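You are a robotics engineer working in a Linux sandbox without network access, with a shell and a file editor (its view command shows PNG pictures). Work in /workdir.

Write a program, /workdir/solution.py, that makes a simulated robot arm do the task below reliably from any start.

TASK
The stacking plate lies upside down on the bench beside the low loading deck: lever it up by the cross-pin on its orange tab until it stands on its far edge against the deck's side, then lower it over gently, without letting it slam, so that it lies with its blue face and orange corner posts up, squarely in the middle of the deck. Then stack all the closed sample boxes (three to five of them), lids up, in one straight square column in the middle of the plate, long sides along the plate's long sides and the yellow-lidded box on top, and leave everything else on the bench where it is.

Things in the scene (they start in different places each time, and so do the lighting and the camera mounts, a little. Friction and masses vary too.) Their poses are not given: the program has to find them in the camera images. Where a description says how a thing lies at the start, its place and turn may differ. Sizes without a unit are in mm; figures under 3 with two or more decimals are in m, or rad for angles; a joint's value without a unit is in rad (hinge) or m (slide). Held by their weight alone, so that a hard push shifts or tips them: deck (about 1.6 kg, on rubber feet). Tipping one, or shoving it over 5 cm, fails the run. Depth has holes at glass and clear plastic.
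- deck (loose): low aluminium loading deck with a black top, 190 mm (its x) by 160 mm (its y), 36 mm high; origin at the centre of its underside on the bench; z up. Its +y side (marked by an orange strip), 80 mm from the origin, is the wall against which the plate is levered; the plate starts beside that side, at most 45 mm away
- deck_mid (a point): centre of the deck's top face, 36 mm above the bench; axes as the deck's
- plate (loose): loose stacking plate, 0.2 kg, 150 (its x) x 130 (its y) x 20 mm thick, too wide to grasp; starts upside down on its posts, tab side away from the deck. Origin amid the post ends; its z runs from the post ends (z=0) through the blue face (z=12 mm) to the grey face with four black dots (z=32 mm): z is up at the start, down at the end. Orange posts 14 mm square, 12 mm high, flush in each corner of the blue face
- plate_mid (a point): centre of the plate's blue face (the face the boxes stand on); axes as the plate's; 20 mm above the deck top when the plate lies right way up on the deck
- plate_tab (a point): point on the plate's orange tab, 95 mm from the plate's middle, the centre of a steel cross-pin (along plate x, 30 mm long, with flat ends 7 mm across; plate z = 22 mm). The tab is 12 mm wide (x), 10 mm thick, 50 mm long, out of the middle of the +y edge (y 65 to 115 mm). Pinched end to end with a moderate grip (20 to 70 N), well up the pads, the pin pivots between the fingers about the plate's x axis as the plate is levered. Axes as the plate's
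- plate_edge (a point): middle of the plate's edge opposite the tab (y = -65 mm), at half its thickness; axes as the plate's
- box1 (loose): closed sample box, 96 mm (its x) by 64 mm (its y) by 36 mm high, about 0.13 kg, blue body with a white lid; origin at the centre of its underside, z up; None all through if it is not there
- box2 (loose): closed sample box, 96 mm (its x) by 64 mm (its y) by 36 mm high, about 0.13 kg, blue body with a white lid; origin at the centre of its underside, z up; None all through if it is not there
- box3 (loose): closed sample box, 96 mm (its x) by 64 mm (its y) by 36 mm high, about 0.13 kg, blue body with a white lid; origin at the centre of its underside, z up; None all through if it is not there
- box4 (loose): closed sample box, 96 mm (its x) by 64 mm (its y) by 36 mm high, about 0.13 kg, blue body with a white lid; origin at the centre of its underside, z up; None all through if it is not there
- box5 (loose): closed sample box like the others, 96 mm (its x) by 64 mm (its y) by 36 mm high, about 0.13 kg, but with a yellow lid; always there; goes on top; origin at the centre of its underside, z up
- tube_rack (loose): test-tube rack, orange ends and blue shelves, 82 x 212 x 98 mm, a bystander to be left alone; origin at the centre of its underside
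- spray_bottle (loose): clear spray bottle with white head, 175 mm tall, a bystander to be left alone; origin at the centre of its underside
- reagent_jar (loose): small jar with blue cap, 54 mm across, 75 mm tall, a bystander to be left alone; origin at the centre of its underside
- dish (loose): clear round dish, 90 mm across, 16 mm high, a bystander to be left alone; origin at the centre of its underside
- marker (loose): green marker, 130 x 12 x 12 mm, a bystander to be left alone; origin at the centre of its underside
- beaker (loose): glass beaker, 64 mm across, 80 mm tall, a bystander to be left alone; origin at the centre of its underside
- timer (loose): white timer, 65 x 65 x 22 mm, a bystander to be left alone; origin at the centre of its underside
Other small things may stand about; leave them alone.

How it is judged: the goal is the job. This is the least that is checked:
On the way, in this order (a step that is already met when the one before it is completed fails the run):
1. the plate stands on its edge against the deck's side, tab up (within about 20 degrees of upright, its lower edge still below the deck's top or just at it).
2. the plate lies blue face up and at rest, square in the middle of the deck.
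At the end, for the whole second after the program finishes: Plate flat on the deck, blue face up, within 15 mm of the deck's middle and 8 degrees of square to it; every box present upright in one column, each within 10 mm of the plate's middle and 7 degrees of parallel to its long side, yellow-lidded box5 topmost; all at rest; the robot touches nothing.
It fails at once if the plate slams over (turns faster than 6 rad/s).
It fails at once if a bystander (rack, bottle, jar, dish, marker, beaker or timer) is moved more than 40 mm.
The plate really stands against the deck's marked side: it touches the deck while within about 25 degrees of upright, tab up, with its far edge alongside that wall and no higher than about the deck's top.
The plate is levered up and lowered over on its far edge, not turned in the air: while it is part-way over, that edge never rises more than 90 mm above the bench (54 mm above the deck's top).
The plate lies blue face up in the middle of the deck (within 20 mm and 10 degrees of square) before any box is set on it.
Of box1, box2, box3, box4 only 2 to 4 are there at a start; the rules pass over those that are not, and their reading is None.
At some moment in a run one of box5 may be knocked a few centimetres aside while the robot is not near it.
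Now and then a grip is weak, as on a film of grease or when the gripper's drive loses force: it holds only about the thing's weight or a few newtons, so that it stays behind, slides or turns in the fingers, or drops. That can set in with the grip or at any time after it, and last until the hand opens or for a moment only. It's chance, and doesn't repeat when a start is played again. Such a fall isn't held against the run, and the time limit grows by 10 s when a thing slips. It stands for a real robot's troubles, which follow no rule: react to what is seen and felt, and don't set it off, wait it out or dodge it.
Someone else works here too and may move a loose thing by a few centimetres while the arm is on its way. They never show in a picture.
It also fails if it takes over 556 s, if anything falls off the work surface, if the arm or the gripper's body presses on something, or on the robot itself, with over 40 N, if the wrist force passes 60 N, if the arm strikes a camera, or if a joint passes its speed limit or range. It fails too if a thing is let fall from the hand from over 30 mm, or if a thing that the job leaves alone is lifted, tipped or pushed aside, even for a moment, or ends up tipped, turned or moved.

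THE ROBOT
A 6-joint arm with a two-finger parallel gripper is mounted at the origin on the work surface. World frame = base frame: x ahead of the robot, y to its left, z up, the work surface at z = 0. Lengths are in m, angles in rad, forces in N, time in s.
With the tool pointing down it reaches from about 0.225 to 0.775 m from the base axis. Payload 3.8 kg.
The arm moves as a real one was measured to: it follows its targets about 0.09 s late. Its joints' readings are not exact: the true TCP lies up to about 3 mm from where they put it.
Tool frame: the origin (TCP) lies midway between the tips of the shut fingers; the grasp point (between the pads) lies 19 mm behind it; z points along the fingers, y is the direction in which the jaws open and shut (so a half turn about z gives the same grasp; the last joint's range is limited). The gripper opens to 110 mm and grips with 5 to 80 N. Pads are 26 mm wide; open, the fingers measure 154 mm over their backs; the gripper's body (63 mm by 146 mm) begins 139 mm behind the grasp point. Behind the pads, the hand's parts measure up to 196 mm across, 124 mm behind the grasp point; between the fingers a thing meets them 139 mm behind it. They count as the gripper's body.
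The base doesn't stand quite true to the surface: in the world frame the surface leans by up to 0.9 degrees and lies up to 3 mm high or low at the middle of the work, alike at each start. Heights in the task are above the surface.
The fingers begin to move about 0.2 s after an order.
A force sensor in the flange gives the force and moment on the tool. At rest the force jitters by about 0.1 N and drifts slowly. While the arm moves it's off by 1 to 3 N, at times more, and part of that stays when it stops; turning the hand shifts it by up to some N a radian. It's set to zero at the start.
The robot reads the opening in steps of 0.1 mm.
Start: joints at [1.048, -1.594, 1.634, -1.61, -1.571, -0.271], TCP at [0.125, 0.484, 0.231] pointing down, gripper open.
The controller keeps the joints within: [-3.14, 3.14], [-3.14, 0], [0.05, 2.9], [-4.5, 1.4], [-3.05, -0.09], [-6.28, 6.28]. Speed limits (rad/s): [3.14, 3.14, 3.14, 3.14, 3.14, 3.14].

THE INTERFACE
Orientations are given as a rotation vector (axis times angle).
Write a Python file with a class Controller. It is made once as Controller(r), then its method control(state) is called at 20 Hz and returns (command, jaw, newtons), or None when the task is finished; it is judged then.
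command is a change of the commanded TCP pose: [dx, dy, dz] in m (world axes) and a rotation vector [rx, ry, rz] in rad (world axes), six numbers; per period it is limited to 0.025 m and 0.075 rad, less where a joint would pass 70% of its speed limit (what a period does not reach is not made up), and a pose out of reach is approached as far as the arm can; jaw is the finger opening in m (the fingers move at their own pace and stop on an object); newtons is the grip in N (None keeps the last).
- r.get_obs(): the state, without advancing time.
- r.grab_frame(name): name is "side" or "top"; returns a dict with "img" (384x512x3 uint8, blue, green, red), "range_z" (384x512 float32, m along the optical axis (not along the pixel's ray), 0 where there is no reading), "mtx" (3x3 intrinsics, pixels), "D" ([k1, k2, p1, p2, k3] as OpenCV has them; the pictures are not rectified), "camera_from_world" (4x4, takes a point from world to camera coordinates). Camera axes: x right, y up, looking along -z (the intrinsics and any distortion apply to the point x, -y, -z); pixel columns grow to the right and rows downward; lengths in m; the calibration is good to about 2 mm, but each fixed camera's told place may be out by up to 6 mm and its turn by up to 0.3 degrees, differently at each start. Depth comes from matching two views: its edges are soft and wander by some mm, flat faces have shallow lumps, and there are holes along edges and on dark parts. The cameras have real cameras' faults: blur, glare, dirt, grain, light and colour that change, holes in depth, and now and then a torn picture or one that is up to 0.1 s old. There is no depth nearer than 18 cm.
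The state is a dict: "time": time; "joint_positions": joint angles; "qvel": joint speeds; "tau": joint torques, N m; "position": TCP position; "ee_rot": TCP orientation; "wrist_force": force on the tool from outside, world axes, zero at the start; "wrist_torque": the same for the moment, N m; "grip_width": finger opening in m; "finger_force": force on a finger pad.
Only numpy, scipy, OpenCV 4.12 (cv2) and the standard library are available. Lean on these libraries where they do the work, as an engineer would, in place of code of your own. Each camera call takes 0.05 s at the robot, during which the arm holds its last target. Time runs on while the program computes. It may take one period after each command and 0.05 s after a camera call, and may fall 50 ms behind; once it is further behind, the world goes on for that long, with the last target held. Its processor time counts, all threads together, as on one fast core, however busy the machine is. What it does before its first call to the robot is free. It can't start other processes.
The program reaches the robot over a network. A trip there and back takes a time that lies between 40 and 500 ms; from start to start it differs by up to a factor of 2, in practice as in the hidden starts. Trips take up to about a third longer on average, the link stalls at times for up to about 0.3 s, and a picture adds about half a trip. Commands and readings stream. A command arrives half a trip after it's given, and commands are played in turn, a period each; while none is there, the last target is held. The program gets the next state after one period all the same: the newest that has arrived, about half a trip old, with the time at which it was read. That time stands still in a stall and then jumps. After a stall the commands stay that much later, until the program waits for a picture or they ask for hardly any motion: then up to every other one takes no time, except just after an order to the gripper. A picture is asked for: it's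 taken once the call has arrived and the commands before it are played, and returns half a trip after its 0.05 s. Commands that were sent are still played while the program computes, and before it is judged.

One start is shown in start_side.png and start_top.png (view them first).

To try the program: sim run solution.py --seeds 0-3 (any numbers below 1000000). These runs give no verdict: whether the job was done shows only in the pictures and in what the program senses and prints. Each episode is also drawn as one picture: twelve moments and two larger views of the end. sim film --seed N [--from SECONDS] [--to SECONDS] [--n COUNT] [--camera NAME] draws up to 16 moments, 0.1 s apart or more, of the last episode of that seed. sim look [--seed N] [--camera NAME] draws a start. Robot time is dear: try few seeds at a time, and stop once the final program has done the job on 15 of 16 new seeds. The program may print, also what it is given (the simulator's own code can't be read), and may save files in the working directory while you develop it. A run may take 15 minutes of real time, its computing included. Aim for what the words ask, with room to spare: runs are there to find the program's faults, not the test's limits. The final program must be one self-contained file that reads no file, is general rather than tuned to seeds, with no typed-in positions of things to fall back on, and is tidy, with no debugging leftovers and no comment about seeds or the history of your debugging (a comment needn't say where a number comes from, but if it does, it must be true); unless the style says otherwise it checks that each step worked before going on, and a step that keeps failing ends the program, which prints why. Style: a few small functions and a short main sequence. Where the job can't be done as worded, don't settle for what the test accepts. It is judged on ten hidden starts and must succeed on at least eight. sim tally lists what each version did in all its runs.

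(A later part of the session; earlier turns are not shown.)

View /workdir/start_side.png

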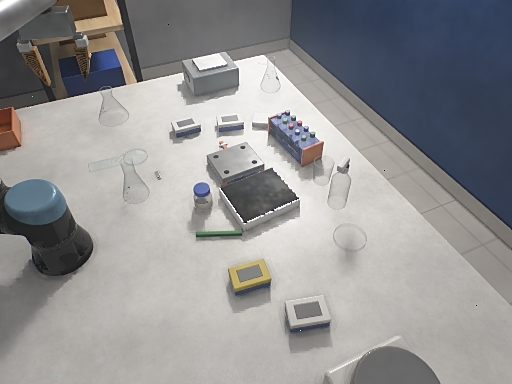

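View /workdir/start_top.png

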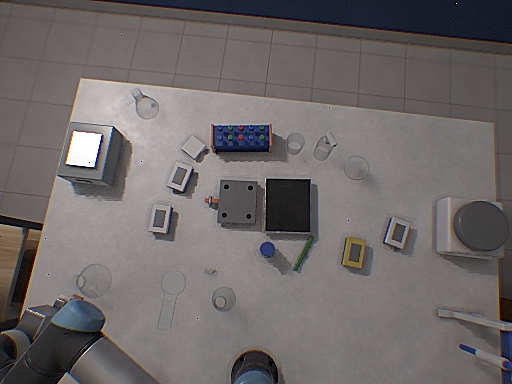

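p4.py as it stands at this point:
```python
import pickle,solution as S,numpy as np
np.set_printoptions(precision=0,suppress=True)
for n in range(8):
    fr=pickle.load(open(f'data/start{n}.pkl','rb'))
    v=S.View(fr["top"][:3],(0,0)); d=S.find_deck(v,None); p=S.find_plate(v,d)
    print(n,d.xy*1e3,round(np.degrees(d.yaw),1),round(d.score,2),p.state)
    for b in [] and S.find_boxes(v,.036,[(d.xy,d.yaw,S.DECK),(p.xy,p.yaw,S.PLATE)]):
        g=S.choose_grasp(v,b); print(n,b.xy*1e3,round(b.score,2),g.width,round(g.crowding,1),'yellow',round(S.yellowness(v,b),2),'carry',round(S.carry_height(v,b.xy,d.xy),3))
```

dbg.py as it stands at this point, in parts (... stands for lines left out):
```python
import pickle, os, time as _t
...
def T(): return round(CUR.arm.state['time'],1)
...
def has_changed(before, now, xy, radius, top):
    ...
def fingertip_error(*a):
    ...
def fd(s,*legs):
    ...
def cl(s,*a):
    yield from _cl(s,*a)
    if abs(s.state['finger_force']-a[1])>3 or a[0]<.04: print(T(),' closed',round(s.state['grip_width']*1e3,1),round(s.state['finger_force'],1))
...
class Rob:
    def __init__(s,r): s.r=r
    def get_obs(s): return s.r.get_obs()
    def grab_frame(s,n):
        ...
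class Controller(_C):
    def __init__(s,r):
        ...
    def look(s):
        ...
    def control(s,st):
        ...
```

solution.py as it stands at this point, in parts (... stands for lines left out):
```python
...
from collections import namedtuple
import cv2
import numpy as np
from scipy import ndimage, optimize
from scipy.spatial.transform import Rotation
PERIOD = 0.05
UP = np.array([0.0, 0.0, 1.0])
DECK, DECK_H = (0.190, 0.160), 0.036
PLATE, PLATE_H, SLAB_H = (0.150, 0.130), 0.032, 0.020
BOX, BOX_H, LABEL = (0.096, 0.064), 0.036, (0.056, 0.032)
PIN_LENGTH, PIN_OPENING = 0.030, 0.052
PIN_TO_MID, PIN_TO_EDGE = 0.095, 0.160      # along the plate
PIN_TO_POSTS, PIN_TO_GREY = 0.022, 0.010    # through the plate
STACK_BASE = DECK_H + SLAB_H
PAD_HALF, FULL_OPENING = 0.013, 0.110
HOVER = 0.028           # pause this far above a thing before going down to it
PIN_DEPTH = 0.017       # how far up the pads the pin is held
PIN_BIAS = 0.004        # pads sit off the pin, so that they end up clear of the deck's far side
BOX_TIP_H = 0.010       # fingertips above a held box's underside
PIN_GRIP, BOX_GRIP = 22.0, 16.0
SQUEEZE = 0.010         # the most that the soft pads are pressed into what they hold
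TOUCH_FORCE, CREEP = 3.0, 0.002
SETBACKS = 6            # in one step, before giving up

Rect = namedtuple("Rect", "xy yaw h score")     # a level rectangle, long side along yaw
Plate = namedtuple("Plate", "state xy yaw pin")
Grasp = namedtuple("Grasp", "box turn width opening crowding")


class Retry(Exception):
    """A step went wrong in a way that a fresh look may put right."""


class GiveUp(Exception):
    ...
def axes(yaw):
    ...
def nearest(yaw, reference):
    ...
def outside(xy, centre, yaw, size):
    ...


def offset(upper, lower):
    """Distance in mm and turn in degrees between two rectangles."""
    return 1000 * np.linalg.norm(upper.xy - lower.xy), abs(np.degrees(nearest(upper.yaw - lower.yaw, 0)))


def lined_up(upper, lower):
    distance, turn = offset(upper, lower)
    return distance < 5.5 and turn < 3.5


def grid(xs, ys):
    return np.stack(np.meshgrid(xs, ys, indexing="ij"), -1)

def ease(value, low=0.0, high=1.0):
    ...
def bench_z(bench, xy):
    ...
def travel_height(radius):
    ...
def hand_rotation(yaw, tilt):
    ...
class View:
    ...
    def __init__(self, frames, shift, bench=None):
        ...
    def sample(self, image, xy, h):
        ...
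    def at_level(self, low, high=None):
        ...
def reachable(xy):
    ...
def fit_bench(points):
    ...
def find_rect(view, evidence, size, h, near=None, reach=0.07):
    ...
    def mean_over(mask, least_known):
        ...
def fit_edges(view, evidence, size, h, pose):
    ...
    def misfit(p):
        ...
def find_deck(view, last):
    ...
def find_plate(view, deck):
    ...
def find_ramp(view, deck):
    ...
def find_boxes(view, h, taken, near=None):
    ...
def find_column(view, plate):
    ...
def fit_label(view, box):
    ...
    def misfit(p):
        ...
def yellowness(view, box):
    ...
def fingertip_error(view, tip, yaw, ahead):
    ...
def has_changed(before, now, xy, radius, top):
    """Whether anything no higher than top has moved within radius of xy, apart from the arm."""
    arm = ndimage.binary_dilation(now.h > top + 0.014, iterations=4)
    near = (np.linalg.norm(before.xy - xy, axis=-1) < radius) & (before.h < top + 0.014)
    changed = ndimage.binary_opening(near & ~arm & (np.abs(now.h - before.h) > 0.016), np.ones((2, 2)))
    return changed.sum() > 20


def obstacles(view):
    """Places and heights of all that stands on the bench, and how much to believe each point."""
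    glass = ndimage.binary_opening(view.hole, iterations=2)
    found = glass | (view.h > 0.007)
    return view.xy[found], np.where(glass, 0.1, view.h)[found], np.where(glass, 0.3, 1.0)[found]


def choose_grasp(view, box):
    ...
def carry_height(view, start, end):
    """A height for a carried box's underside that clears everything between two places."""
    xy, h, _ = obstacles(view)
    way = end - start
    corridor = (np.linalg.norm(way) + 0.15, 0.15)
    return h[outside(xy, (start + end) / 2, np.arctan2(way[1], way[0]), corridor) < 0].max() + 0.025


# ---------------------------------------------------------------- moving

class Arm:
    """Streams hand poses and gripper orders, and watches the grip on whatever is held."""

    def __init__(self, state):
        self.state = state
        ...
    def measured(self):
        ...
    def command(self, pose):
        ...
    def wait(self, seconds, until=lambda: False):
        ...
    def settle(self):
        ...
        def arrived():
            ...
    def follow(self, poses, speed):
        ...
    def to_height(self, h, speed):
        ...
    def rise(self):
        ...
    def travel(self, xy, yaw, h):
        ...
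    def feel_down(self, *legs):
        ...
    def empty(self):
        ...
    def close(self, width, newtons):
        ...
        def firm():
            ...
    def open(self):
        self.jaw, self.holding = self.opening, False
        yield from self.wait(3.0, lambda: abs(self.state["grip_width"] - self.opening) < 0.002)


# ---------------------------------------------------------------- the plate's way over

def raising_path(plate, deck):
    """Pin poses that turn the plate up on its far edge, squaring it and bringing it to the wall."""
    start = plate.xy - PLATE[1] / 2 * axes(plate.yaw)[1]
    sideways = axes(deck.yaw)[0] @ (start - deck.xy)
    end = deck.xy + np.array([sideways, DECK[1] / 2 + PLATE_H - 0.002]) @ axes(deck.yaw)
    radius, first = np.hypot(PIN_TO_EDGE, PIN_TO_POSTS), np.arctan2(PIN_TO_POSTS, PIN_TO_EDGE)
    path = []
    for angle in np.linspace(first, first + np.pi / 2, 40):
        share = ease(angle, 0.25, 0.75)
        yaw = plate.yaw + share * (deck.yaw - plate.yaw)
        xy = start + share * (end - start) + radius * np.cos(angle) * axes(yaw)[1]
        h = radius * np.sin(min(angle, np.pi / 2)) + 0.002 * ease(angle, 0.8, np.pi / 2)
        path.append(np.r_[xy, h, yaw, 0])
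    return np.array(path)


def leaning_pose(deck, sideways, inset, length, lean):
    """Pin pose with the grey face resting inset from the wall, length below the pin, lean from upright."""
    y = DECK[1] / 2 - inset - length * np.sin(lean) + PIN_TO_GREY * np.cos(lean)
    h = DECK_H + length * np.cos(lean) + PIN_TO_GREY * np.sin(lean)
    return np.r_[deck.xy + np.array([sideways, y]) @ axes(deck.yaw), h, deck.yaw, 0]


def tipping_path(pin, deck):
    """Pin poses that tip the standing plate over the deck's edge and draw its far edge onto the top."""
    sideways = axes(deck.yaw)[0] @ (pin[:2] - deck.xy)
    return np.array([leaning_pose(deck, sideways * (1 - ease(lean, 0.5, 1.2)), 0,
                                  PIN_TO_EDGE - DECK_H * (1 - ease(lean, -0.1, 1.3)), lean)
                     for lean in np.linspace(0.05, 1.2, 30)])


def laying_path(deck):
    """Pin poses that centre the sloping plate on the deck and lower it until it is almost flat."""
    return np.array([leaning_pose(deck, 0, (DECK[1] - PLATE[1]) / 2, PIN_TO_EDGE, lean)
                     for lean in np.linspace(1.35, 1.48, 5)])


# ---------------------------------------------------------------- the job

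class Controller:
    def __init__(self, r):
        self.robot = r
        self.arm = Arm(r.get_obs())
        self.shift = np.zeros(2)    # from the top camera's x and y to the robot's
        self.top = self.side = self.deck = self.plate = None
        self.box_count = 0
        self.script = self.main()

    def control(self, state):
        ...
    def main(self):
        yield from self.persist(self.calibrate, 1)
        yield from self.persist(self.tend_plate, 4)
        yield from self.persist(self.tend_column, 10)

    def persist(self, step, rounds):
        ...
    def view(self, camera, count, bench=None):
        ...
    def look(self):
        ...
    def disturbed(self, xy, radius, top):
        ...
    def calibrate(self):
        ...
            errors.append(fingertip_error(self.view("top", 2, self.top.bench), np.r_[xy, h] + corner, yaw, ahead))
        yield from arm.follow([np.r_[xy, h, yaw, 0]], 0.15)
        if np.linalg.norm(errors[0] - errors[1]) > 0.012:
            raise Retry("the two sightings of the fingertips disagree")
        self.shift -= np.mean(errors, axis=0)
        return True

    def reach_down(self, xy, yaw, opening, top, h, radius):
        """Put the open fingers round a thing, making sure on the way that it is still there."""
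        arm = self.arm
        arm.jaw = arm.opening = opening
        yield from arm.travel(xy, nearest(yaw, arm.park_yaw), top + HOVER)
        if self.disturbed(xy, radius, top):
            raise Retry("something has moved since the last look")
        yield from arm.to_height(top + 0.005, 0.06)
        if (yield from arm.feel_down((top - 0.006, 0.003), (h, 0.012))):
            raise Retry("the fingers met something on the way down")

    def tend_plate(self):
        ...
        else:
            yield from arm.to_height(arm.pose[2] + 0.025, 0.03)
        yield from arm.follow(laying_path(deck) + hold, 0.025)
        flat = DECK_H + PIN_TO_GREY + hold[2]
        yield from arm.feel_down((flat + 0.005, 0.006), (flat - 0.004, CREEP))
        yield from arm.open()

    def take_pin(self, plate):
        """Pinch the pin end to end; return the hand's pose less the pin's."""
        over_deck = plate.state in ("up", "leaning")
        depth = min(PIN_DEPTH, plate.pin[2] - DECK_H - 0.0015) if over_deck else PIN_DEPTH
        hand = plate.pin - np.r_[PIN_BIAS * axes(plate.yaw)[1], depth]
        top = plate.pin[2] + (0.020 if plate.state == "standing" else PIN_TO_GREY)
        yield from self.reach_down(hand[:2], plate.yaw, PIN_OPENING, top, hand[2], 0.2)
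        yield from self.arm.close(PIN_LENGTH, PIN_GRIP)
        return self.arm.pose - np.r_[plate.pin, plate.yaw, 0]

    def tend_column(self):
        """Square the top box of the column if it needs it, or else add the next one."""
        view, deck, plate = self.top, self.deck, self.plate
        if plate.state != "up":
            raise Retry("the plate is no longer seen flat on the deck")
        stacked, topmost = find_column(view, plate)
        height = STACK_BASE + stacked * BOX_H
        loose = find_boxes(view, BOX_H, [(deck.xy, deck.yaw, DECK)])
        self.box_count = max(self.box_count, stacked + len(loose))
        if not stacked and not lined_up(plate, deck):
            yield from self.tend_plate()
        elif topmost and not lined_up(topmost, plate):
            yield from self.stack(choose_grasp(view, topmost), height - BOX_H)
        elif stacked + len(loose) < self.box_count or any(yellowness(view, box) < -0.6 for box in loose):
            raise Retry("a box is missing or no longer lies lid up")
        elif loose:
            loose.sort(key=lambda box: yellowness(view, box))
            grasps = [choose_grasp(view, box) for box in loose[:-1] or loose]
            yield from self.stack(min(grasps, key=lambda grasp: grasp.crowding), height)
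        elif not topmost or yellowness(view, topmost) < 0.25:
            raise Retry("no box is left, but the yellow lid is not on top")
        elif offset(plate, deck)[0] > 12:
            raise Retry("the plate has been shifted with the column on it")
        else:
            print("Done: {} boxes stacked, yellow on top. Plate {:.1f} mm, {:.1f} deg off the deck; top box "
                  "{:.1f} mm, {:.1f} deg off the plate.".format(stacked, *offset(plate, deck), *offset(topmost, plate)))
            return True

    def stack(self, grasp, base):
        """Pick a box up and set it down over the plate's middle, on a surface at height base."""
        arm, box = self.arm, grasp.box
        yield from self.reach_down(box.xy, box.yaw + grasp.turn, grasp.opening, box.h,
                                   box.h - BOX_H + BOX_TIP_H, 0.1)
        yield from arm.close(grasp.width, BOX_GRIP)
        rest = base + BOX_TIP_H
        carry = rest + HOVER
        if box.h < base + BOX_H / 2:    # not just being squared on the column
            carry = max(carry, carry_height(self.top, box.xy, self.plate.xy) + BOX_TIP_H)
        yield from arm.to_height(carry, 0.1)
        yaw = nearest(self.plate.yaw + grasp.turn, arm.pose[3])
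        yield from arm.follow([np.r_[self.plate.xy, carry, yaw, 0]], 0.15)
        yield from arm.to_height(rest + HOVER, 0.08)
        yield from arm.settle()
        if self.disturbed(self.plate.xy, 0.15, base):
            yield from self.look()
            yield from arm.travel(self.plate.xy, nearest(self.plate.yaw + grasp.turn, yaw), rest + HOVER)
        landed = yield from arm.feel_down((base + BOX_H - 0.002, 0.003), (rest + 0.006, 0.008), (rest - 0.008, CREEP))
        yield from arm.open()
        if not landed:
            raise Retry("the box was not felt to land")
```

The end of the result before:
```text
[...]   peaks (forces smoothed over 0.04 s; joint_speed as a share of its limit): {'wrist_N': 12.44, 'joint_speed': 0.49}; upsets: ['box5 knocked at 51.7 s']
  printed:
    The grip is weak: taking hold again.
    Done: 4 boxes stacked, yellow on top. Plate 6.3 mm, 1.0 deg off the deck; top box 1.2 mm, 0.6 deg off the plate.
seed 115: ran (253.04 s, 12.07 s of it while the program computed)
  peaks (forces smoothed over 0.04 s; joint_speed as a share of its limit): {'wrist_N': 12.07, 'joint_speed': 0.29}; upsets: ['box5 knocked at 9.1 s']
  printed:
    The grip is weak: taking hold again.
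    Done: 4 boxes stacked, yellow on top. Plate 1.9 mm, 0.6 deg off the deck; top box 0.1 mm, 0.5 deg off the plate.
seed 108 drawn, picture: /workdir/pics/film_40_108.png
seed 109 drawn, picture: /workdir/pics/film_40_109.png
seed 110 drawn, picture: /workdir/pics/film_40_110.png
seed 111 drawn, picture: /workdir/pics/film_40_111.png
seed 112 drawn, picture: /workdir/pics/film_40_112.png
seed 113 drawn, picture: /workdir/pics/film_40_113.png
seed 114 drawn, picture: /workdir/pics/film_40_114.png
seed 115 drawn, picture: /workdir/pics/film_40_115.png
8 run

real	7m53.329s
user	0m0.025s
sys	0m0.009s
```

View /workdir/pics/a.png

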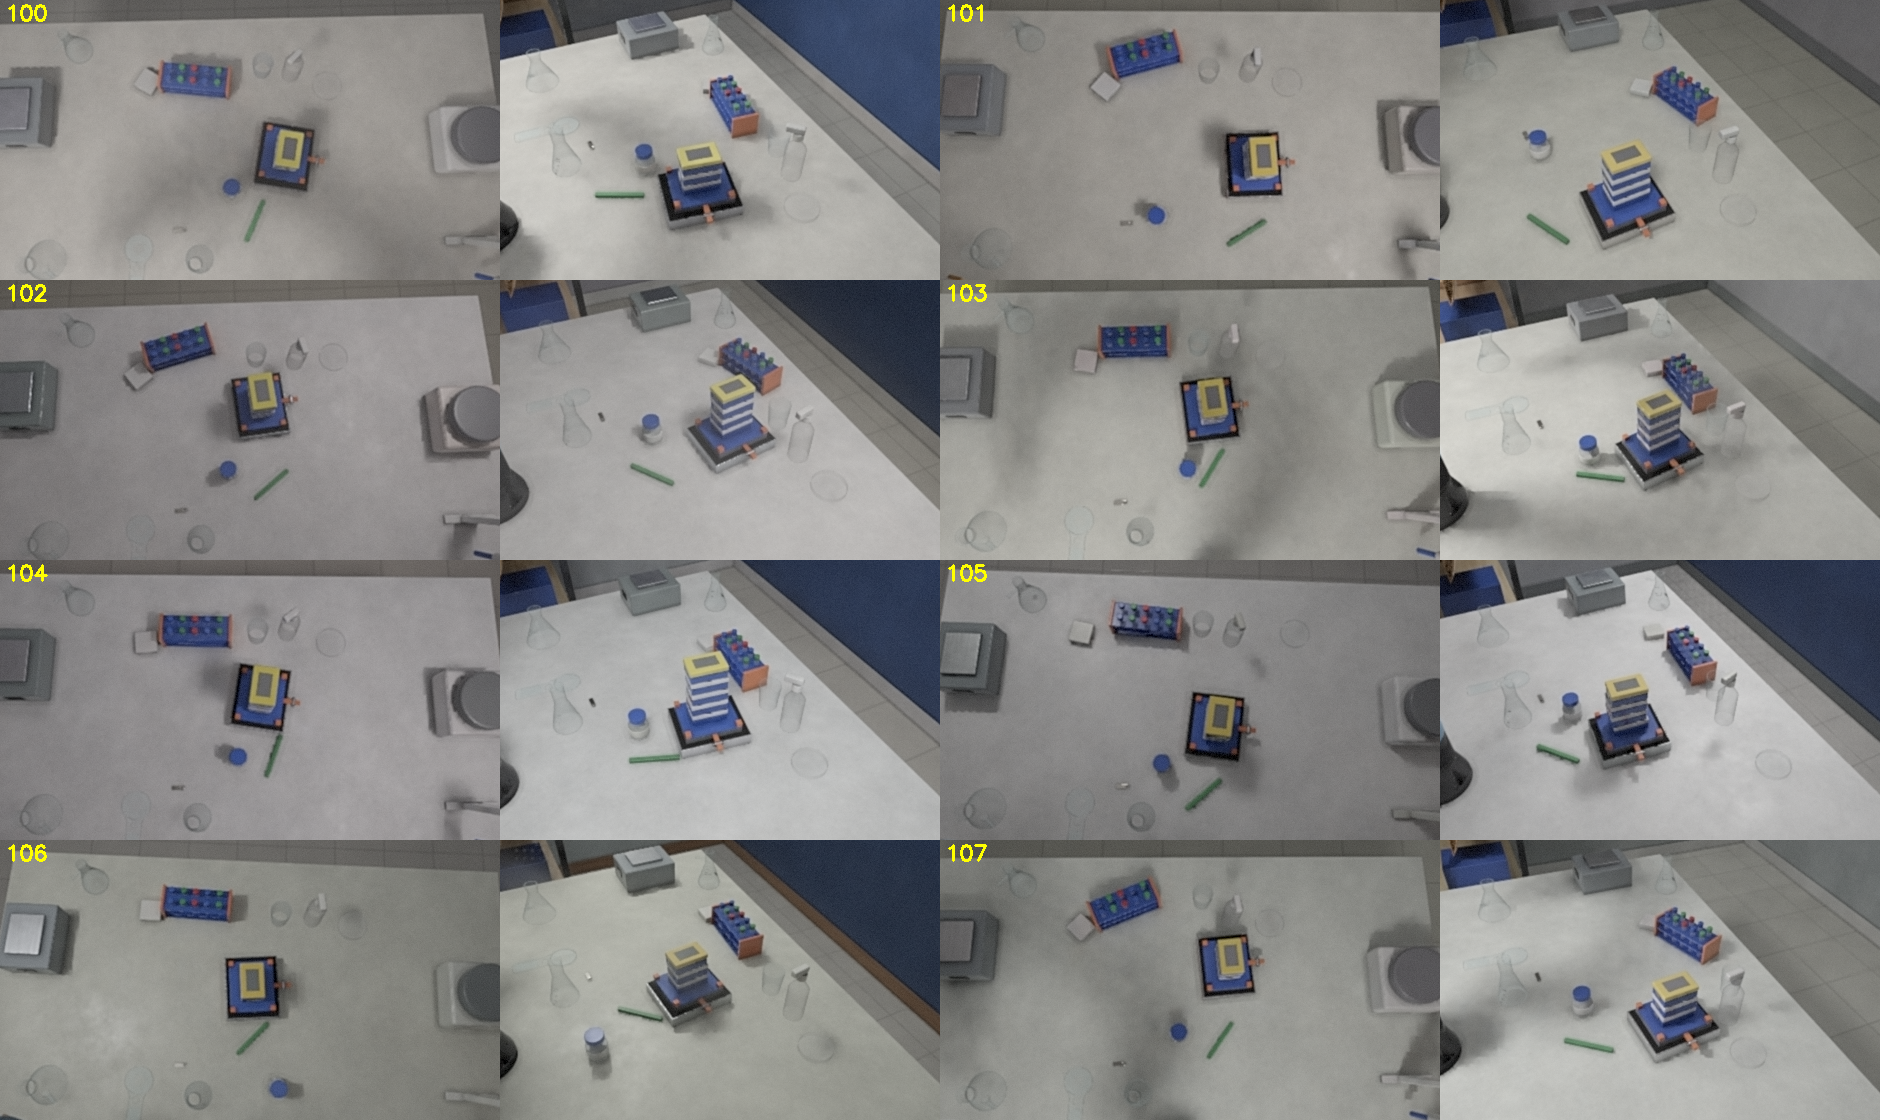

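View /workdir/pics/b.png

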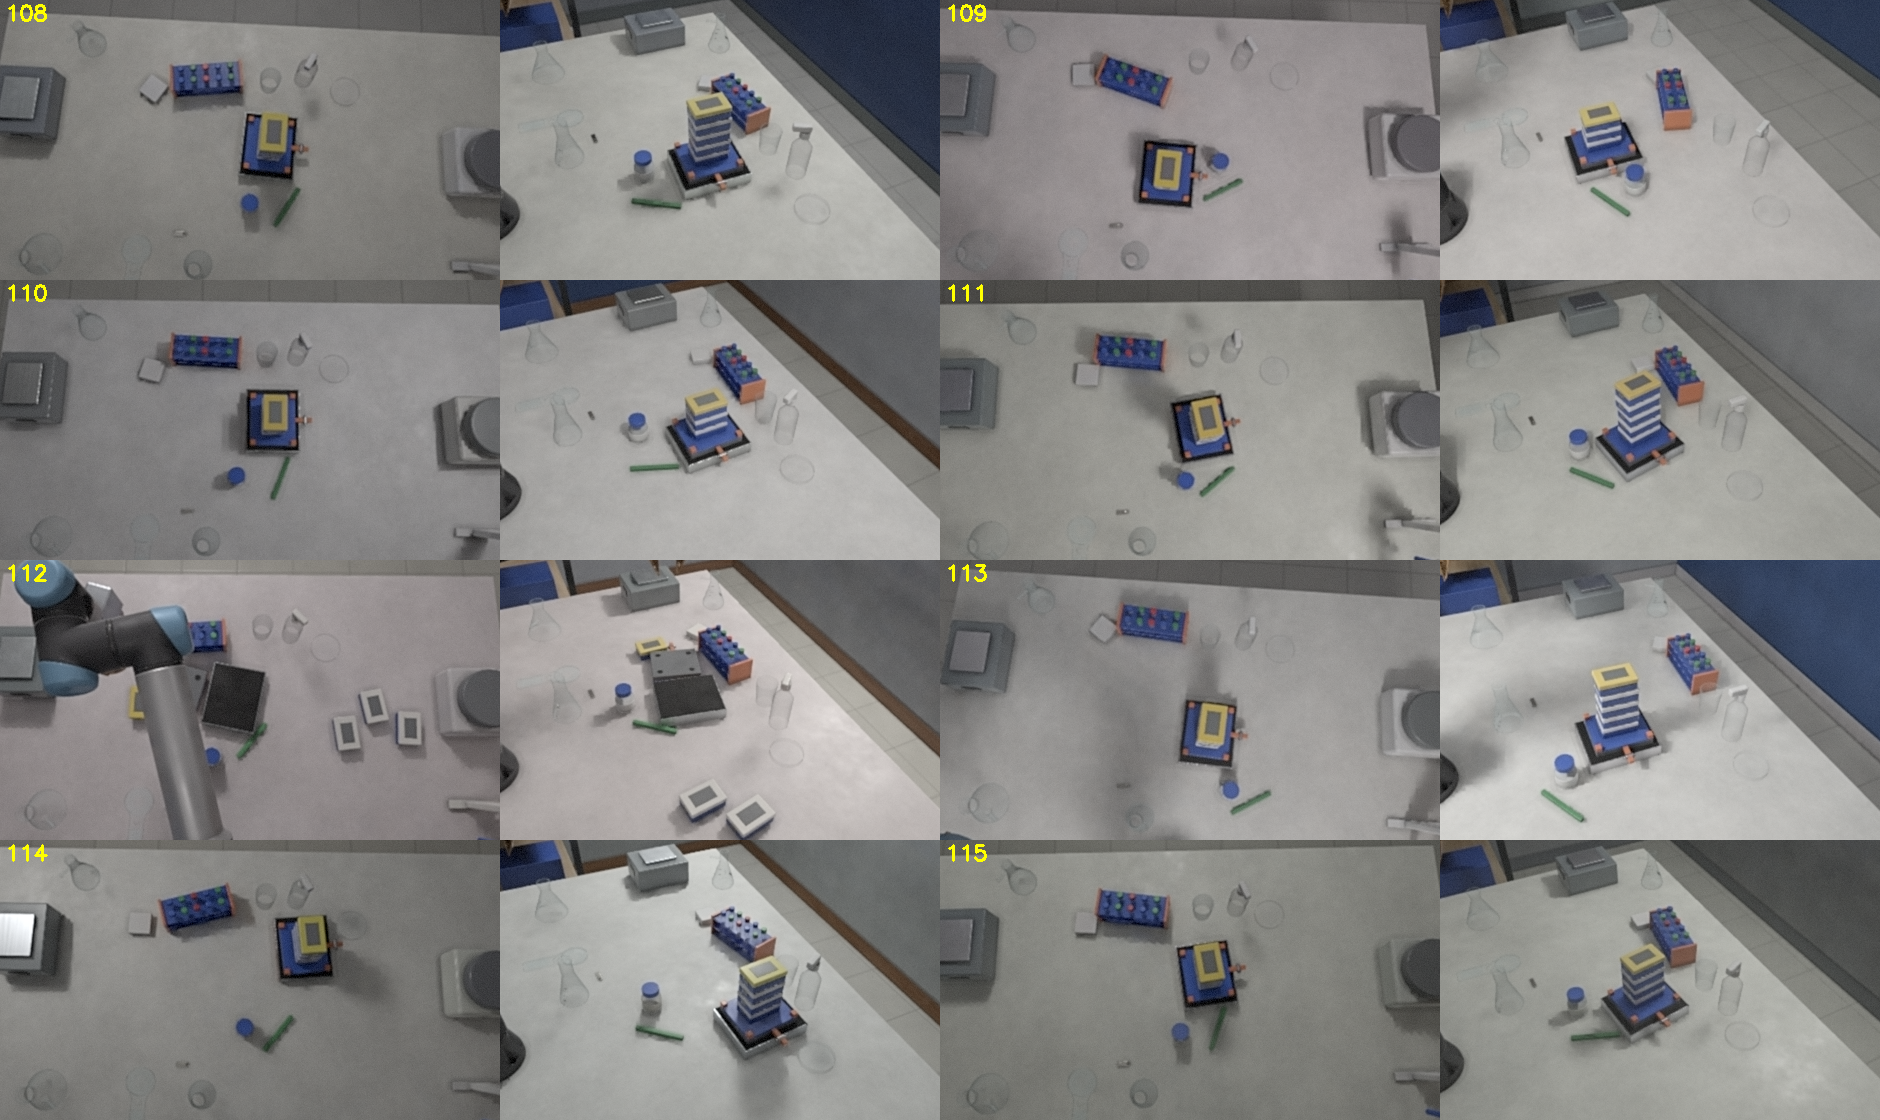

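```bash
cd /workdir; for s in 109 114 112; do sim film --seed $s --from 0 --to $([ $s = 112 ] && echo 58 || echo 200) --n 2 --camera top; done; sim film --seed 109 --from 70 --to 84 --n 6 --camera side; ls -t pics | head -5
```

```text
picture: /workdir/pics/part_5_109.png
picture: /workdir/pics/part_6_114.png
picture: /workdir/pics/part_7_112.png
picture: /workdir/pics/part_8_109.png
part_8_109.png
part_7_112.png
part_6_114.png
part_5_109.png
b.png
```

```bash
cd /workdir; python3 - <<'E'
import cv2,numpy as np
R=[]
for f in ('part_5_109','part_6_114','part_7_112'):
    im=cv2.imread(f'pics/{f}.png'); a,b=im[:,:600],im[:,600:]
    d=np.clip(cv2.absdiff(cv2.GaussianBlur(a,(0,0),.8),cv2.GaussianBlur(b,(0,0),.8))*4.,0,255).astype(np.uint8)
    R.append(cv2.resize(np.hstack([x[110:350,150:470] for x in(a,b,d)]),None,fx=2,fy=2,interpolation=cv2.INTER_CUBIC))
cv2.imwrite('pics/a.png',np.vstack(R))
E
```

View /workdir/pics/a.png

View /workdir/pics/part_8_109.png

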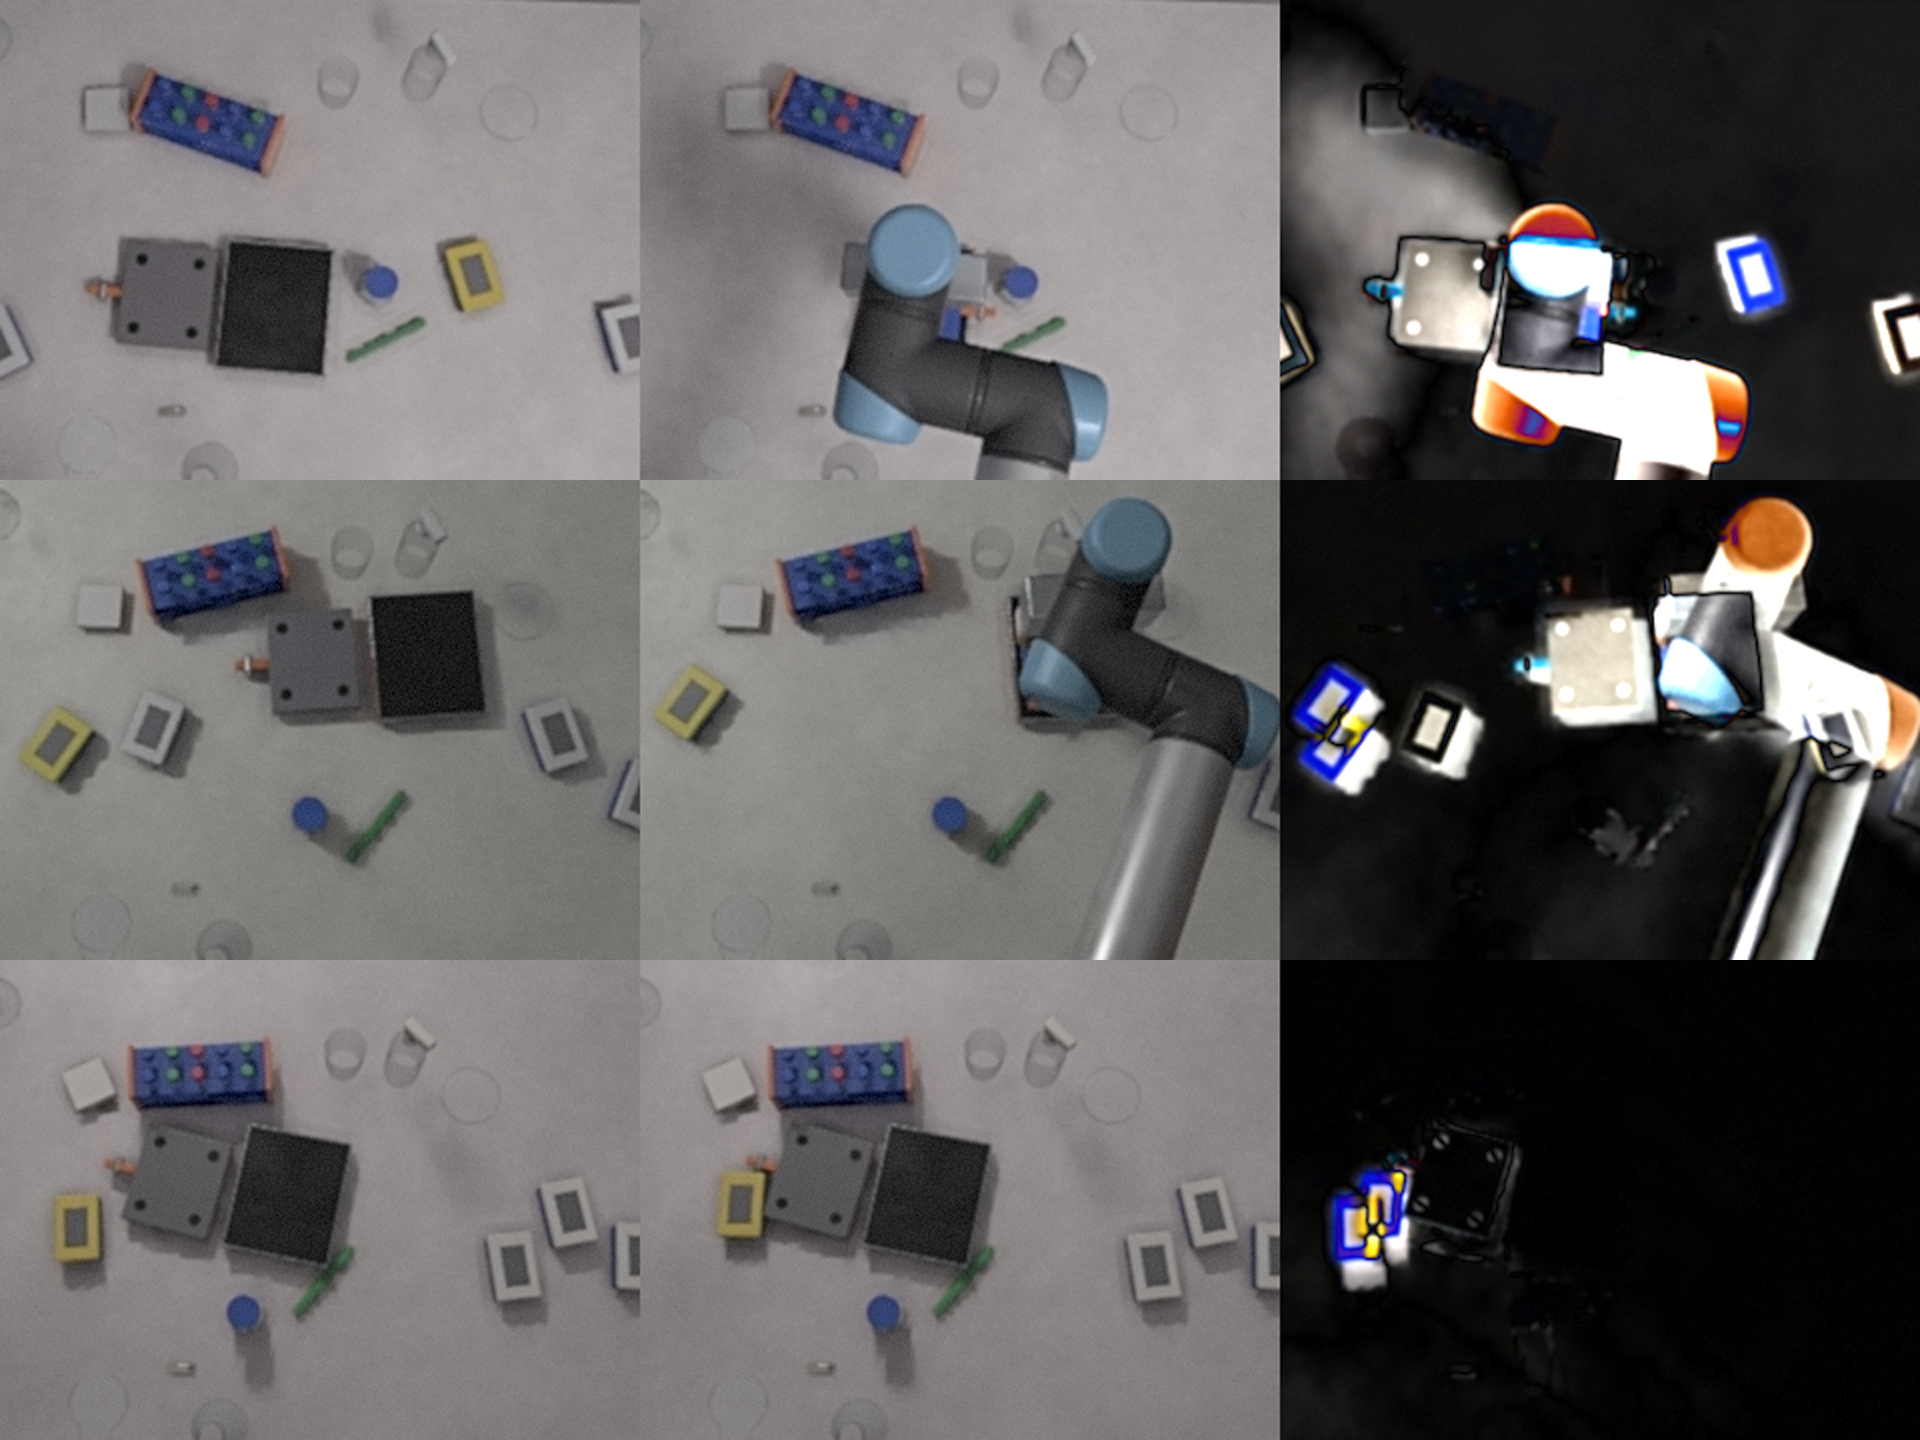

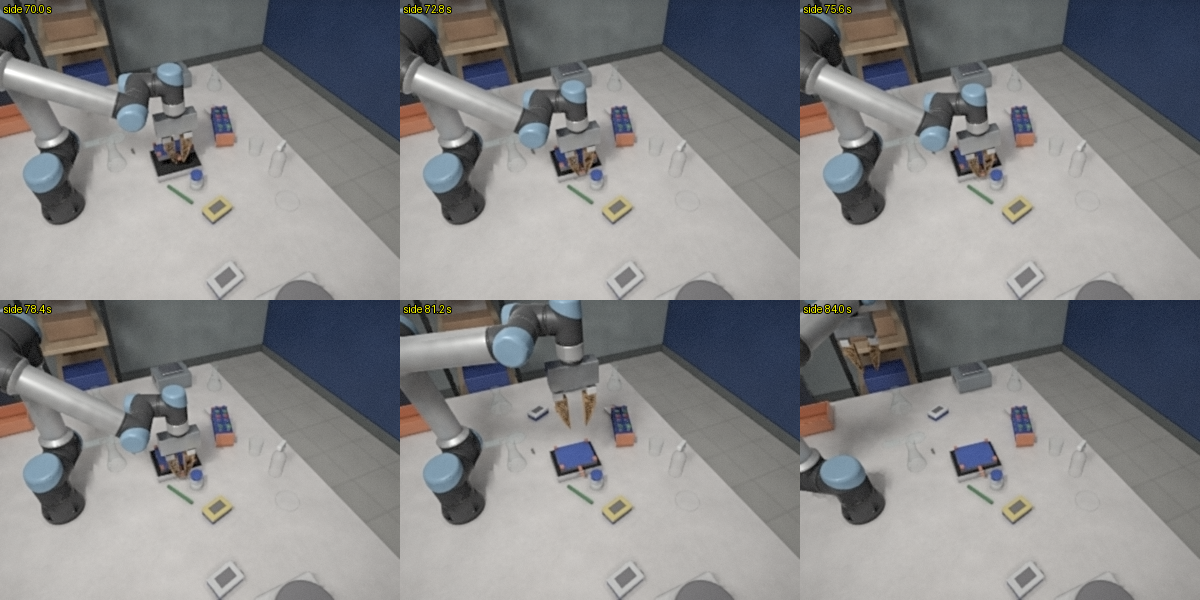

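```bash
cd /workdir; cp solution.py v1.py; python3 - <<'E'
s=open('solution.py').read()
def rep(a,b):
    global s
    assert a in s,a
    s=s.replace(a,b)
a=s.index('def obstacles('); b=s.index('# ---------------------------------------------------------------- moving')
s=s[:a]+'''# ---------------------------------------------------------------- making room

def obstacles(view, box):
    """Places and heights of all that stands on the bench but the box, and how sure each point is."""
    glass = ndimage.binary_opening(view.hole, iterations=2)
    found = glass | (view.h > 0.007)
    xy, h, weight = view.xy[found], np.where(glass, 0.1, view.h)[found], np.where(glass, 0.3, 1.0)[found]
    camera = view.origin
    at_lid = camera[:2] + (xy - camera[:2]) * ((camera[2] - box.h) / (camera[2] - h))[:, None]
    other = (outside(np.array([xy, at_lid]), box.xy, box.yaw, BOX) > 0.009).all(0)  # soft edges are the box's
    return xy[other], h[other], weight[other]


def choose_grasp(view, box):
    """Across the box's width, unless the fingers have clearly more room at its ends."""
    xy, h, weight = obstacles(view, box)
    rise = h - (box.h - BOX_H + BOX_TIP_H)
    grasps = []
    for turn, width, handicap in ((np.pi / 2, BOX[1], 0), (0, BOX[0], 4)):
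        opening = min(width + 0.018, FULL_OPENING)
        along, across = np.abs((xy - box.xy) @ axes(box.yaw + turn).T).T
        finger_back = opening / 2 + np.interp(rise, [0, 0.04, 0.12], [0.004, 0.022, 0.043])
        in_way = weight[(rise > -0.002) & (along < finger_back + 0.003) & (across < PAD_HALF + 0.006)]
        grasps.append(Grasp(box, turn, width, opening, (in_way == 1).sum() > 6, in_way.sum() + handicap))
    return roomiest(grasps)


def roomiest(grasps):
    return min(grasps, key=lambda grasp: (grasp.blocked, grasp.crowding))


def carry_height(view, box, end):
    """A height for a carried box's underside that clears everything on its way to end."""
    xy, h, _ = obstacles(view, box)
    way = end - box.xy
    corridor = (np.linalg.norm(way) + 0.15, 0.15)
    return h[outside(xy, box.xy + way / 2, np.arctan2(way[1], way[0]), corridor) < 0].max() + 0.025


def finger_room(pin_xy, yaw):
    """Places that the fingers take up around the pin."""
    return pin_xy + grid(np.linspace(-0.05, 0.05, 21), np.linspace(-0.025, 0.025, 11)).reshape(-1, 2) @ axes(yaw)


def covers(box, places):
    return (outside(places, box.xy, box.yaw, BOX) < 0).any()


def way_out(view, box, keep_clear):
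    """A short slide that takes a box off the places to keep clear and leaves it the most room."""
    xy, _, weight = obstacles(view, box)

    def cost(move):
        gaps = np.array([outside(xy, box.xy + share * move, box.yaw, BOX) for share in (0.3, 0.65, 1)])
        end = box._replace(xy=box.xy + move)
        return (not reachable(end.xy), weight[gaps.min(0) < 0.003].sum() // 3,
                covers(end, keep_clear), weight[gaps[-1] < 0.03].sum())

    return min((0.06 * axes(bearing)[0] for bearing in np.arange(0, 2 * np.pi, np.pi / 12)), key=cost)


'''+s[b:]
rep('"box turn width opening crowding"','"box turn width opening blocked crowding"')
rep("carry_height(self.top, box.xy, self.plate.xy)","carry_height(self.top, box, self.plate.xy)")
rep("self.tend_plate, 4","self.tend_plate, 6")
rep("self.tend_column, 10","self.tend_column, 11")
a=s.index('    def reach_down(self'); b=s.index('    def take_pin(self')
s=s[:a]+'''    def approach(self, xy, yaw, opening, top, radius):
        """Bring the fingertips to just above a thing, making sure on the way that it is still there."""
        arm = self.arm
        arm.jaw = arm.opening = opening
        yield from arm.travel(xy, nearest(yaw, arm.park_yaw), top + HOVER)
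        if self.disturbed(xy, radius, top):
            raise Retry("something has moved since the last look")
        yield from arm.to_height(top + 0.005, 0.06)

    def reach_down(self, xy, yaw, opening, top, h, radius):
        """Put the open fingers round a thing, down to height h."""
        yield from self.approach(xy, yaw, opening, top, radius)
        if (yield from self.arm.feel_down((top - 0.006, 0.003), (h, 0.012))):
            raise Retry("the fingers met something on the way down")

    def slide_aside(self, box, keep_clear):
        """Draw a box into the open with the fingertips pressed lightly on its lid."""
        arm = self.arm
        print("A box is in the way or hemmed in: sliding it aside.")
        move = way_out(self.top, box, keep_clear)
        yield from self.approach(box.xy, box.yaw, 0.03, box.h, 0.15)
        if not (yield from arm.feel_down((box.h - 0.008, CREEP))):
            raise Retry("the box's lid was not felt")
        yield from arm.to_height(arm.pose[2] - 0.0006, CREEP)
        yield from arm.follow([arm.pose + np.r_[move, 0, 0, 0]], 0.02)

    def tend_plate(self):
        """Bring the plate, from wherever it is, to lie blue face up in the middle of the deck."""
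        arm, deck, plate = self.arm, self.deck, self.plate
        if plate.state == "up" and lined_up(plate, deck):
            return True
        landing = deck.xy - PIN_TO_MID * axes(deck.yaw)[1]
        needed = np.vstack([finger_room(plate.pin[:2], plate.yaw), finger_room(landing, deck.yaw)])
        for box in find_boxes(self.top, BOX_H, [(deck.xy, deck.yaw, DECK), (plate.xy, plate.yaw, PLATE)]):
            if covers(box, needed):
                return (yield from self.slide_aside(box, needed))
        hold = yield from self.take_pin(plate)
        if plate.state == "down":
            hold[2] = yield from self.stand_plate(hold, landing)
        if plate.state in ("down", "standing"):
            yield from arm.follow(tipping_path(arm.pose - hold, deck) + hold, 0.035)
        else:
            yield from arm.to_height(arm.pose[2] + 0.025, 0.03)
        yield from arm.follow(laying_path(deck) + hold, 0.025)
        flat = DECK_H + PIN_TO_GREY + hold[2]
        yield from arm.feel_down((flat + 0.005, 0.006), (flat - 0.004, CREEP))
        yield from arm.open()

    def stand_plate(self, hold, landing):
        """Lever the plate up against the deck; return the hand's height less the pin's, as felt."""
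        arm = self.arm
        yield from arm.follow(raising_path(self.plate, self.deck) + hold, 0.03)
        stands = yield from arm.feel_down((PIN_TO_EDGE + hold[2] - 0.008, CREEP))
        yield from arm.wait(0.5)
        if not stands or self.disturbed(landing, 0.08, BOX_H):
            yield from arm.open()
            raise Retry("something has moved behind the deck" if stands else "the plate's edge was not felt to land")
        return arm.pose[2] - PIN_TO_EDGE

'''+s[b:]
rep('''            grasps = [choose_grasp(view, box) for box in loose[:-1] or loose]
            yield from self.stack(min(grasps, key=lambda grasp: grasp.crowding), height)
''','''            grasp = roomiest([choose_grasp(view, box) for box in loose[:-1] or loose])
            if grasp.blocked:
                yield from self.slide_aside(grasp.box, finger_room(plate.pin[:2], plate.yaw))
            else:
                yield from self.stack(grasp, height)
''')
open('solution.py','w').write(s)
E
awk 'length>120' solution.py; sed -i 's/for b in \[\] and /for b in /; s/carry_height(v,b.xy,/carry_height(v,b,/; s/g.width,/g.width,g.blocked,S.way_out(v,b,S.finger_room(p.pin[:2],p.yaw))*1e3,/' p4.py; python3 p4.py | sed -n 1,16p
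cat solution.py dbg.py > dev.py; sim run dev.py --seeds 112
```

```text
0 [ 501. -138.] 348.8 0.87 down
0 [444. 445.] 0.88 0.064 False [30. 52.] 0.0 yellow 0.47 carry 0.07
0 [ 435. -354.] 0.86 0.064 False [-58.  16.] 0.0 yellow 0.09 carry 0.07
0 [617. 293.] 0.85 0.064 False [-52.  30.] 0.0 yellow 0.02 carry 0.07
1 [447.  78.] 10.4 0.88 down
1 [423. 471.] 0.88 0.064 False [-42. -42.] 0.0 yellow 0.06 carry 0.125
1 [ 336. -384.] 0.87 0.064 False [ 0. 60.] 0.0 yellow 0.08 carry 0.125
1 [ 476. -171.] 0.83 0.064 False [60.  0.] 0.0 yellow 0.49 carry 0.073
2 [588. -24.] 0.3 0.89 down
2 [391. 310.] 0.89 0.064 False [-42.  42.] 0.0 yellow 0.09 carry 0.07
2 [ 419. -335.] 0.88 0.064 False [16. 58.] 0.0 yellow 0.15 carry 0.07
2 [582. 403.] 0.86 0.064 False [-58.  16.] 0.0 yellow 0.07 carry 0.07
2 [ 428. -445.] 0.85 0.064 False [-58. -16.] 0.0 yellow 0.54 carry 0.07
2 [ 596. -335.] 0.85 0.064 False [-30. -52.] 0.0 yellow 0.12 carry 0.07
3 [ 549. -183.] 2.2 0.89 down
3 [565. 289.] 0.87 0.064 False [ 42. -42.] 0.0 yellow 0.06 carry 0.072
seed 112: ran (251.21 s, 15.64 s of it while the program computed)
  peaks (forces smoothed over 0.04 s; joint_speed as a share of its limit): {'wrist_N': 12.71, 'joint_speed': 0.27}; upsets: ['box5 knocked at 33.1 s']
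  printed:
    1.1 deck [562.2  41.2] 348.9 0.88 down [-14.2 165.4] -2.7 n -1
    19.9  feel True h 34.6 limit 24.0
    22.8  tip [1.2 3.8]
    25.2  tip [1.1 3.9]
    33.1 deck [560.6  37.9] 348.7 0.87 down [-11.4 163.5] -4.7 n -1
    A box is in the way or hemmed in: sliding it aside.
    50.4  feel True h 35.3 limit 28.0
    58.5 deck [561.5  37.6] 348.6 0.89 down [-13.1 162.6] -4.2 n -1
    78.8  closed 25.6 22.0
    81.6  WEAK 9.3 24.8
    90.2  feel True h 144.4 limit 134.9
    104.8  feel True h 31.4 limit 26.4
    104.8  weak over 14.8 20.4
    111.5 deck [561.2  37.4] 348.9 0.71 up [-7.5  2. ] 4.5 n 0
    131.5  closed 20.4 14.7
    131.5  WEAK 14.7 20.4
    140.3  feel True h 36.8 limit 33.3
    140.3  weak over 14.5 20.4
    146.9 deck [561.3  37.8] 349.0 0.69 up [-6.6  0.8] 4.3 n 0
    166.9  closed 20.4 14.7
    166.9  WEAK 14.7 20.4
    175.6  feel True h 37.0 limit 33.3
    175.6  weak over 14.6 20.4
    182.2 deck [560.8  37.4] 348.8 0.7 up [-6.4  1.2] 4.4 n 0
    202.4  closed 21.8 12.3
    202.4  WEAK 12.3 21.8
    211.0  feel True h 37.4 limit 33.3
    211.0  weak over 14.6 20.4
    217.5 deck [560.8  37.4] 348.9 0.7 up [-6.2  1.6] 3.6 n 0
    237.9  closed 20.4 14.7
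    237.9  WEAK 14.7 20.4
    246.7  feel True h 36.9 limit 33.3
    246.7  weak over 14.6 20.4
    Stopped: tend_plate keeps failing: the result keeps coming out wrong
    saved run 56068
seed 112 drawn, picture: /workdir/pics/film_41_112.png
1 run
```

```bash
cd /workdir; python3 - <<'E'
s=open('solution.py').read()
def rep(a,b):
    global s
    assert a in s,a
    s=s.replace(a,b)
a=s.index('def raising_path'); b=s.index('# ---------------------------------------------------------------- the job')
s=s[:a]+'''def raising_path(plate, deck):
    """Pin poses that turn the plate up on its far edge, square to the wall and centred on it.

    The edge is only drawn sideways when nearly upright, where it carries little weight.
    """
    start = axes(deck.yaw) @ (plate.xy - PLATE[1] / 2 * axes(plate.yaw)[1] - deck.xy)
    end = np.array([0, DECK[1] / 2 + PLATE_H - 0.002])
    radius, first = np.hypot(PIN_TO_EDGE, PIN_TO_POSTS), np.arctan2(PIN_TO_POSTS, PIN_TO_EDGE)
    path = []
    for angle in np.linspace(first, first + np.pi / 2, 40):
        early, late = ease(angle, 0.25, 0.75), ease(angle, 1.1, 1.65)
        yaw = plate.yaw + early * (deck.yaw - plate.yaw)
        edge = deck.xy + (start + [late, early] * (end - start)) @ axes(deck.yaw)
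        h = radius * np.sin(min(angle, np.pi / 2)) + 0.002 * ease(angle, 0.8, np.pi / 2)
        path.append(np.r_[edge + radius * np.cos(angle) * axes(yaw)[1], h, yaw, 0])
    return np.array(path)


def leaning_pose(deck, inset, length, lean):
    """Pin pose with the grey face resting inset from the wall, length below the pin, lean from upright."""
    y = DECK[1] / 2 - inset - length * np.sin(lean) + PIN_TO_GREY * np.cos(lean)
    h = DECK_H + length * np.cos(lean) + PIN_TO_GREY * np.sin(lean)
    return np.r_[deck.xy + y * axes(deck.yaw)[1], h, deck.yaw, 0]


def tipping_path(deck):
    """Pin poses that tip the standing plate over the deck's edge and draw its far edge onto the top."""
    return np.array([leaning_pose(deck, 0, PIN_TO_EDGE - DECK_H * (1 - ease(lean, -0.1, 1.3)), lean)
                     for lean in np.linspace(0.05, 1.2, 30)])


def laying_path(deck):
    """Pin poses that centre the sloping plate on the deck and lower it until it is almost flat."""
    return np.array([leaning_pose(deck, (DECK[1] - PLATE[1]) / 2, PIN_TO_EDGE, lean)
                     for lean in np.linspace(1.35, 1.48, 5)])


'''+s[b:]
rep("tipping_path(arm.pose - hold, deck)","tipping_path(deck)")
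rep('''def lined_up(upper, lower):
    distance, turn = offset(upper, lower)
    return distance < 5.5 and turn < 3.5''','''def lined_up(upper, lower, slack=1.0):
    distance, turn = offset(upper, lower)
    return distance < 5.5 * slack and turn < 3.5 * slack''')
rep('''plate.state == "up" and lined_up(plate, deck):''','''plate.state == "up" and lined_up(plate, deck, self.plate_slack):''')
rep('''not stacked and not lined_up(plate, deck):''','''not stacked and not lined_up(plate, deck, self.plate_slack):''')
rep('''        self.box_count = 0
''','''        self.plate_slack = 1.0      # widened once the plate has had a second go at being centred
        self.box_count = 0
''')
rep('''        else:
            yield from arm.to_height(arm.pose[2] + 0.025, 0.03)
''','''        else:
            self.plate_slack = 1.5
            yield from arm.to_height(arm.pose[2] + 0.025, 0.03)
''')
open('solution.py','w').write(s)
E
sed -i 's/range(25)/range(60)/' soft.py; sed -i 's/ or a\[0\]<.04//' dbg.py
mk(){ (cat solution.py dbg.py inj.py stop.py $3; echo "PLAN=$2") > $1; }
mk devB.py "[]" soft.py; (sim run devB.py --seeds 112 >oA.txt & sim run devB.py --seeds 6 >oB.txt & sim run devB.py --seeds 8 > oC.txt & wait); cat oA.txt oB.txt oC.txt
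```

```text
seed 112: ran (140.06 s, 7.81 s of it while the program computed)
  peaks (forces smoothed over 0.04 s; joint_speed as a share of its limit): {'wrist_N': 13.57, 'joint_speed': 0.27}; upsets: ['box5 knocked at 33.1 s']
  printed:
    1.1 deck [562.2  41.2] 348.9 0.88 down [-14.2 165.4] -2.7 n -1
    20.1  feel True h 34.6 limit 24.0
    22.9  tip [1.1 3.3]
    26.2  tip [1.1 4.4]
    34.1 deck [560.8  37.7] 349.2 0.89 down [-10.3 163.6] -5.0 n -1
    A box is in the way or hemmed in: sliding it aside.
    51.3  feel True h 35.3 limit 28.0
    59.5 deck [560.7  37.8] 348.8 0.88 down [-12.  162.5] -4.1 n -1
    The grip is weak: taking hold again.
    96.3  closed 20.4 14.9
    96.3  WEAK 14.9 20.4
    108.1  feel True h 143.4 limit 134.9
    122.5  feel True h 30.3 limit 25.4
    122.5  weak over 14.8 20.4
    129.3 deck [560.9  37.7] 349.1 0.69 up [-1.9  1.7] 0.4 n 0
    134.5 deck [561.1  37.5] 348.7 0.71 up [-2.   1.8] 0.6 n 0
    Stopped: plate test over
    saved run 13425
seed 112 drawn, picture: /workdir/pics/film_42_112.png
1 run
seed 6: ran (131.85 s, 5.12 s of it while the program computed)
  peaks (forces smoothed over 0.04 s; joint_speed as a share of its limit): {'wrist_N': 12.77, 'joint_speed': 0.25}; upsets: ['box5 knocked at 8.6 s']
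  printed:
    0.9 deck [549.6 -67.9] -3.5 0.88 down [ 12.1 170.2] -1.0 n -1
    20.4  feel True h 34.1 limit 24.0
    23.2  tip [-1.3 -2.9]
    26.6  tip [-1.2 -2.4]
    34.7 deck [551.2 -65.2] -3.1 0.88 down [ 12.7 170.2] -1.2 n -1
    86.6  closed 20.4 14.9
    86.6  WEAK 14.9 20.4
    99.0  feel True h 142.6 limit 134.9
    113.9  feel True h 28.6 limit 24.6
    113.9  weak over 14.3 20.4
    121.1 deck [551.  -65.5] -3.2 0.62 up [ 0.7 -2. ] 0.4 n 0
    126.2 deck [551.3 -66.1] -3.0 0.67 up [ 1.  -2.1] 0.0 n 0
    Stopped: plate test over
    saved run 12474
seed 6 drawn, picture: /workdir/pics/film_43_6.png
1 run
seed 8: ran (123.46 s, 5.48 s of it while the program computed)
  peaks (forces smoothed over 0.04 s; joint_speed as a share of its limit): {'wrist_N': 13.01, 'joint_speed': 0.27}; upsets: ['box5 knocked at 27.4 s']
  printed:
    1.2 deck [574.   36.6] 348.8 0.88 down [ 11.3 172. ] -6.9 n -1
    20.2  feel True h 34.6 limit 24.0
    23.0  tip [ 5.1 -5.6]
    26.6  tip [ 2.2 -3.5]
    34.5 deck [570.2  41.7] 349.0 0.87 down [ 11.8 171.3] -7.2 n -1
    79.8  closed 20.8 13.3
    79.8  WEAK 12.7 21.3
    91.2  feel True h 144.6 limit 134.9
    105.8  feel True h 30.9 limit 26.6
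    105.8  weak over 15.0 20.4
    112.4 deck [570.4  41.1] 349.3 0.7 up [-3.4  1.5] 0.9 n 0
    117.7 deck [570.2  41.5] 348.9 0.68 up [-3.2  1.5] 1.0 n 0
    Stopped: plate test over
    saved run 50855
seed 8 drawn, picture: /workdir/pics/film_44_8.png
1 run
```

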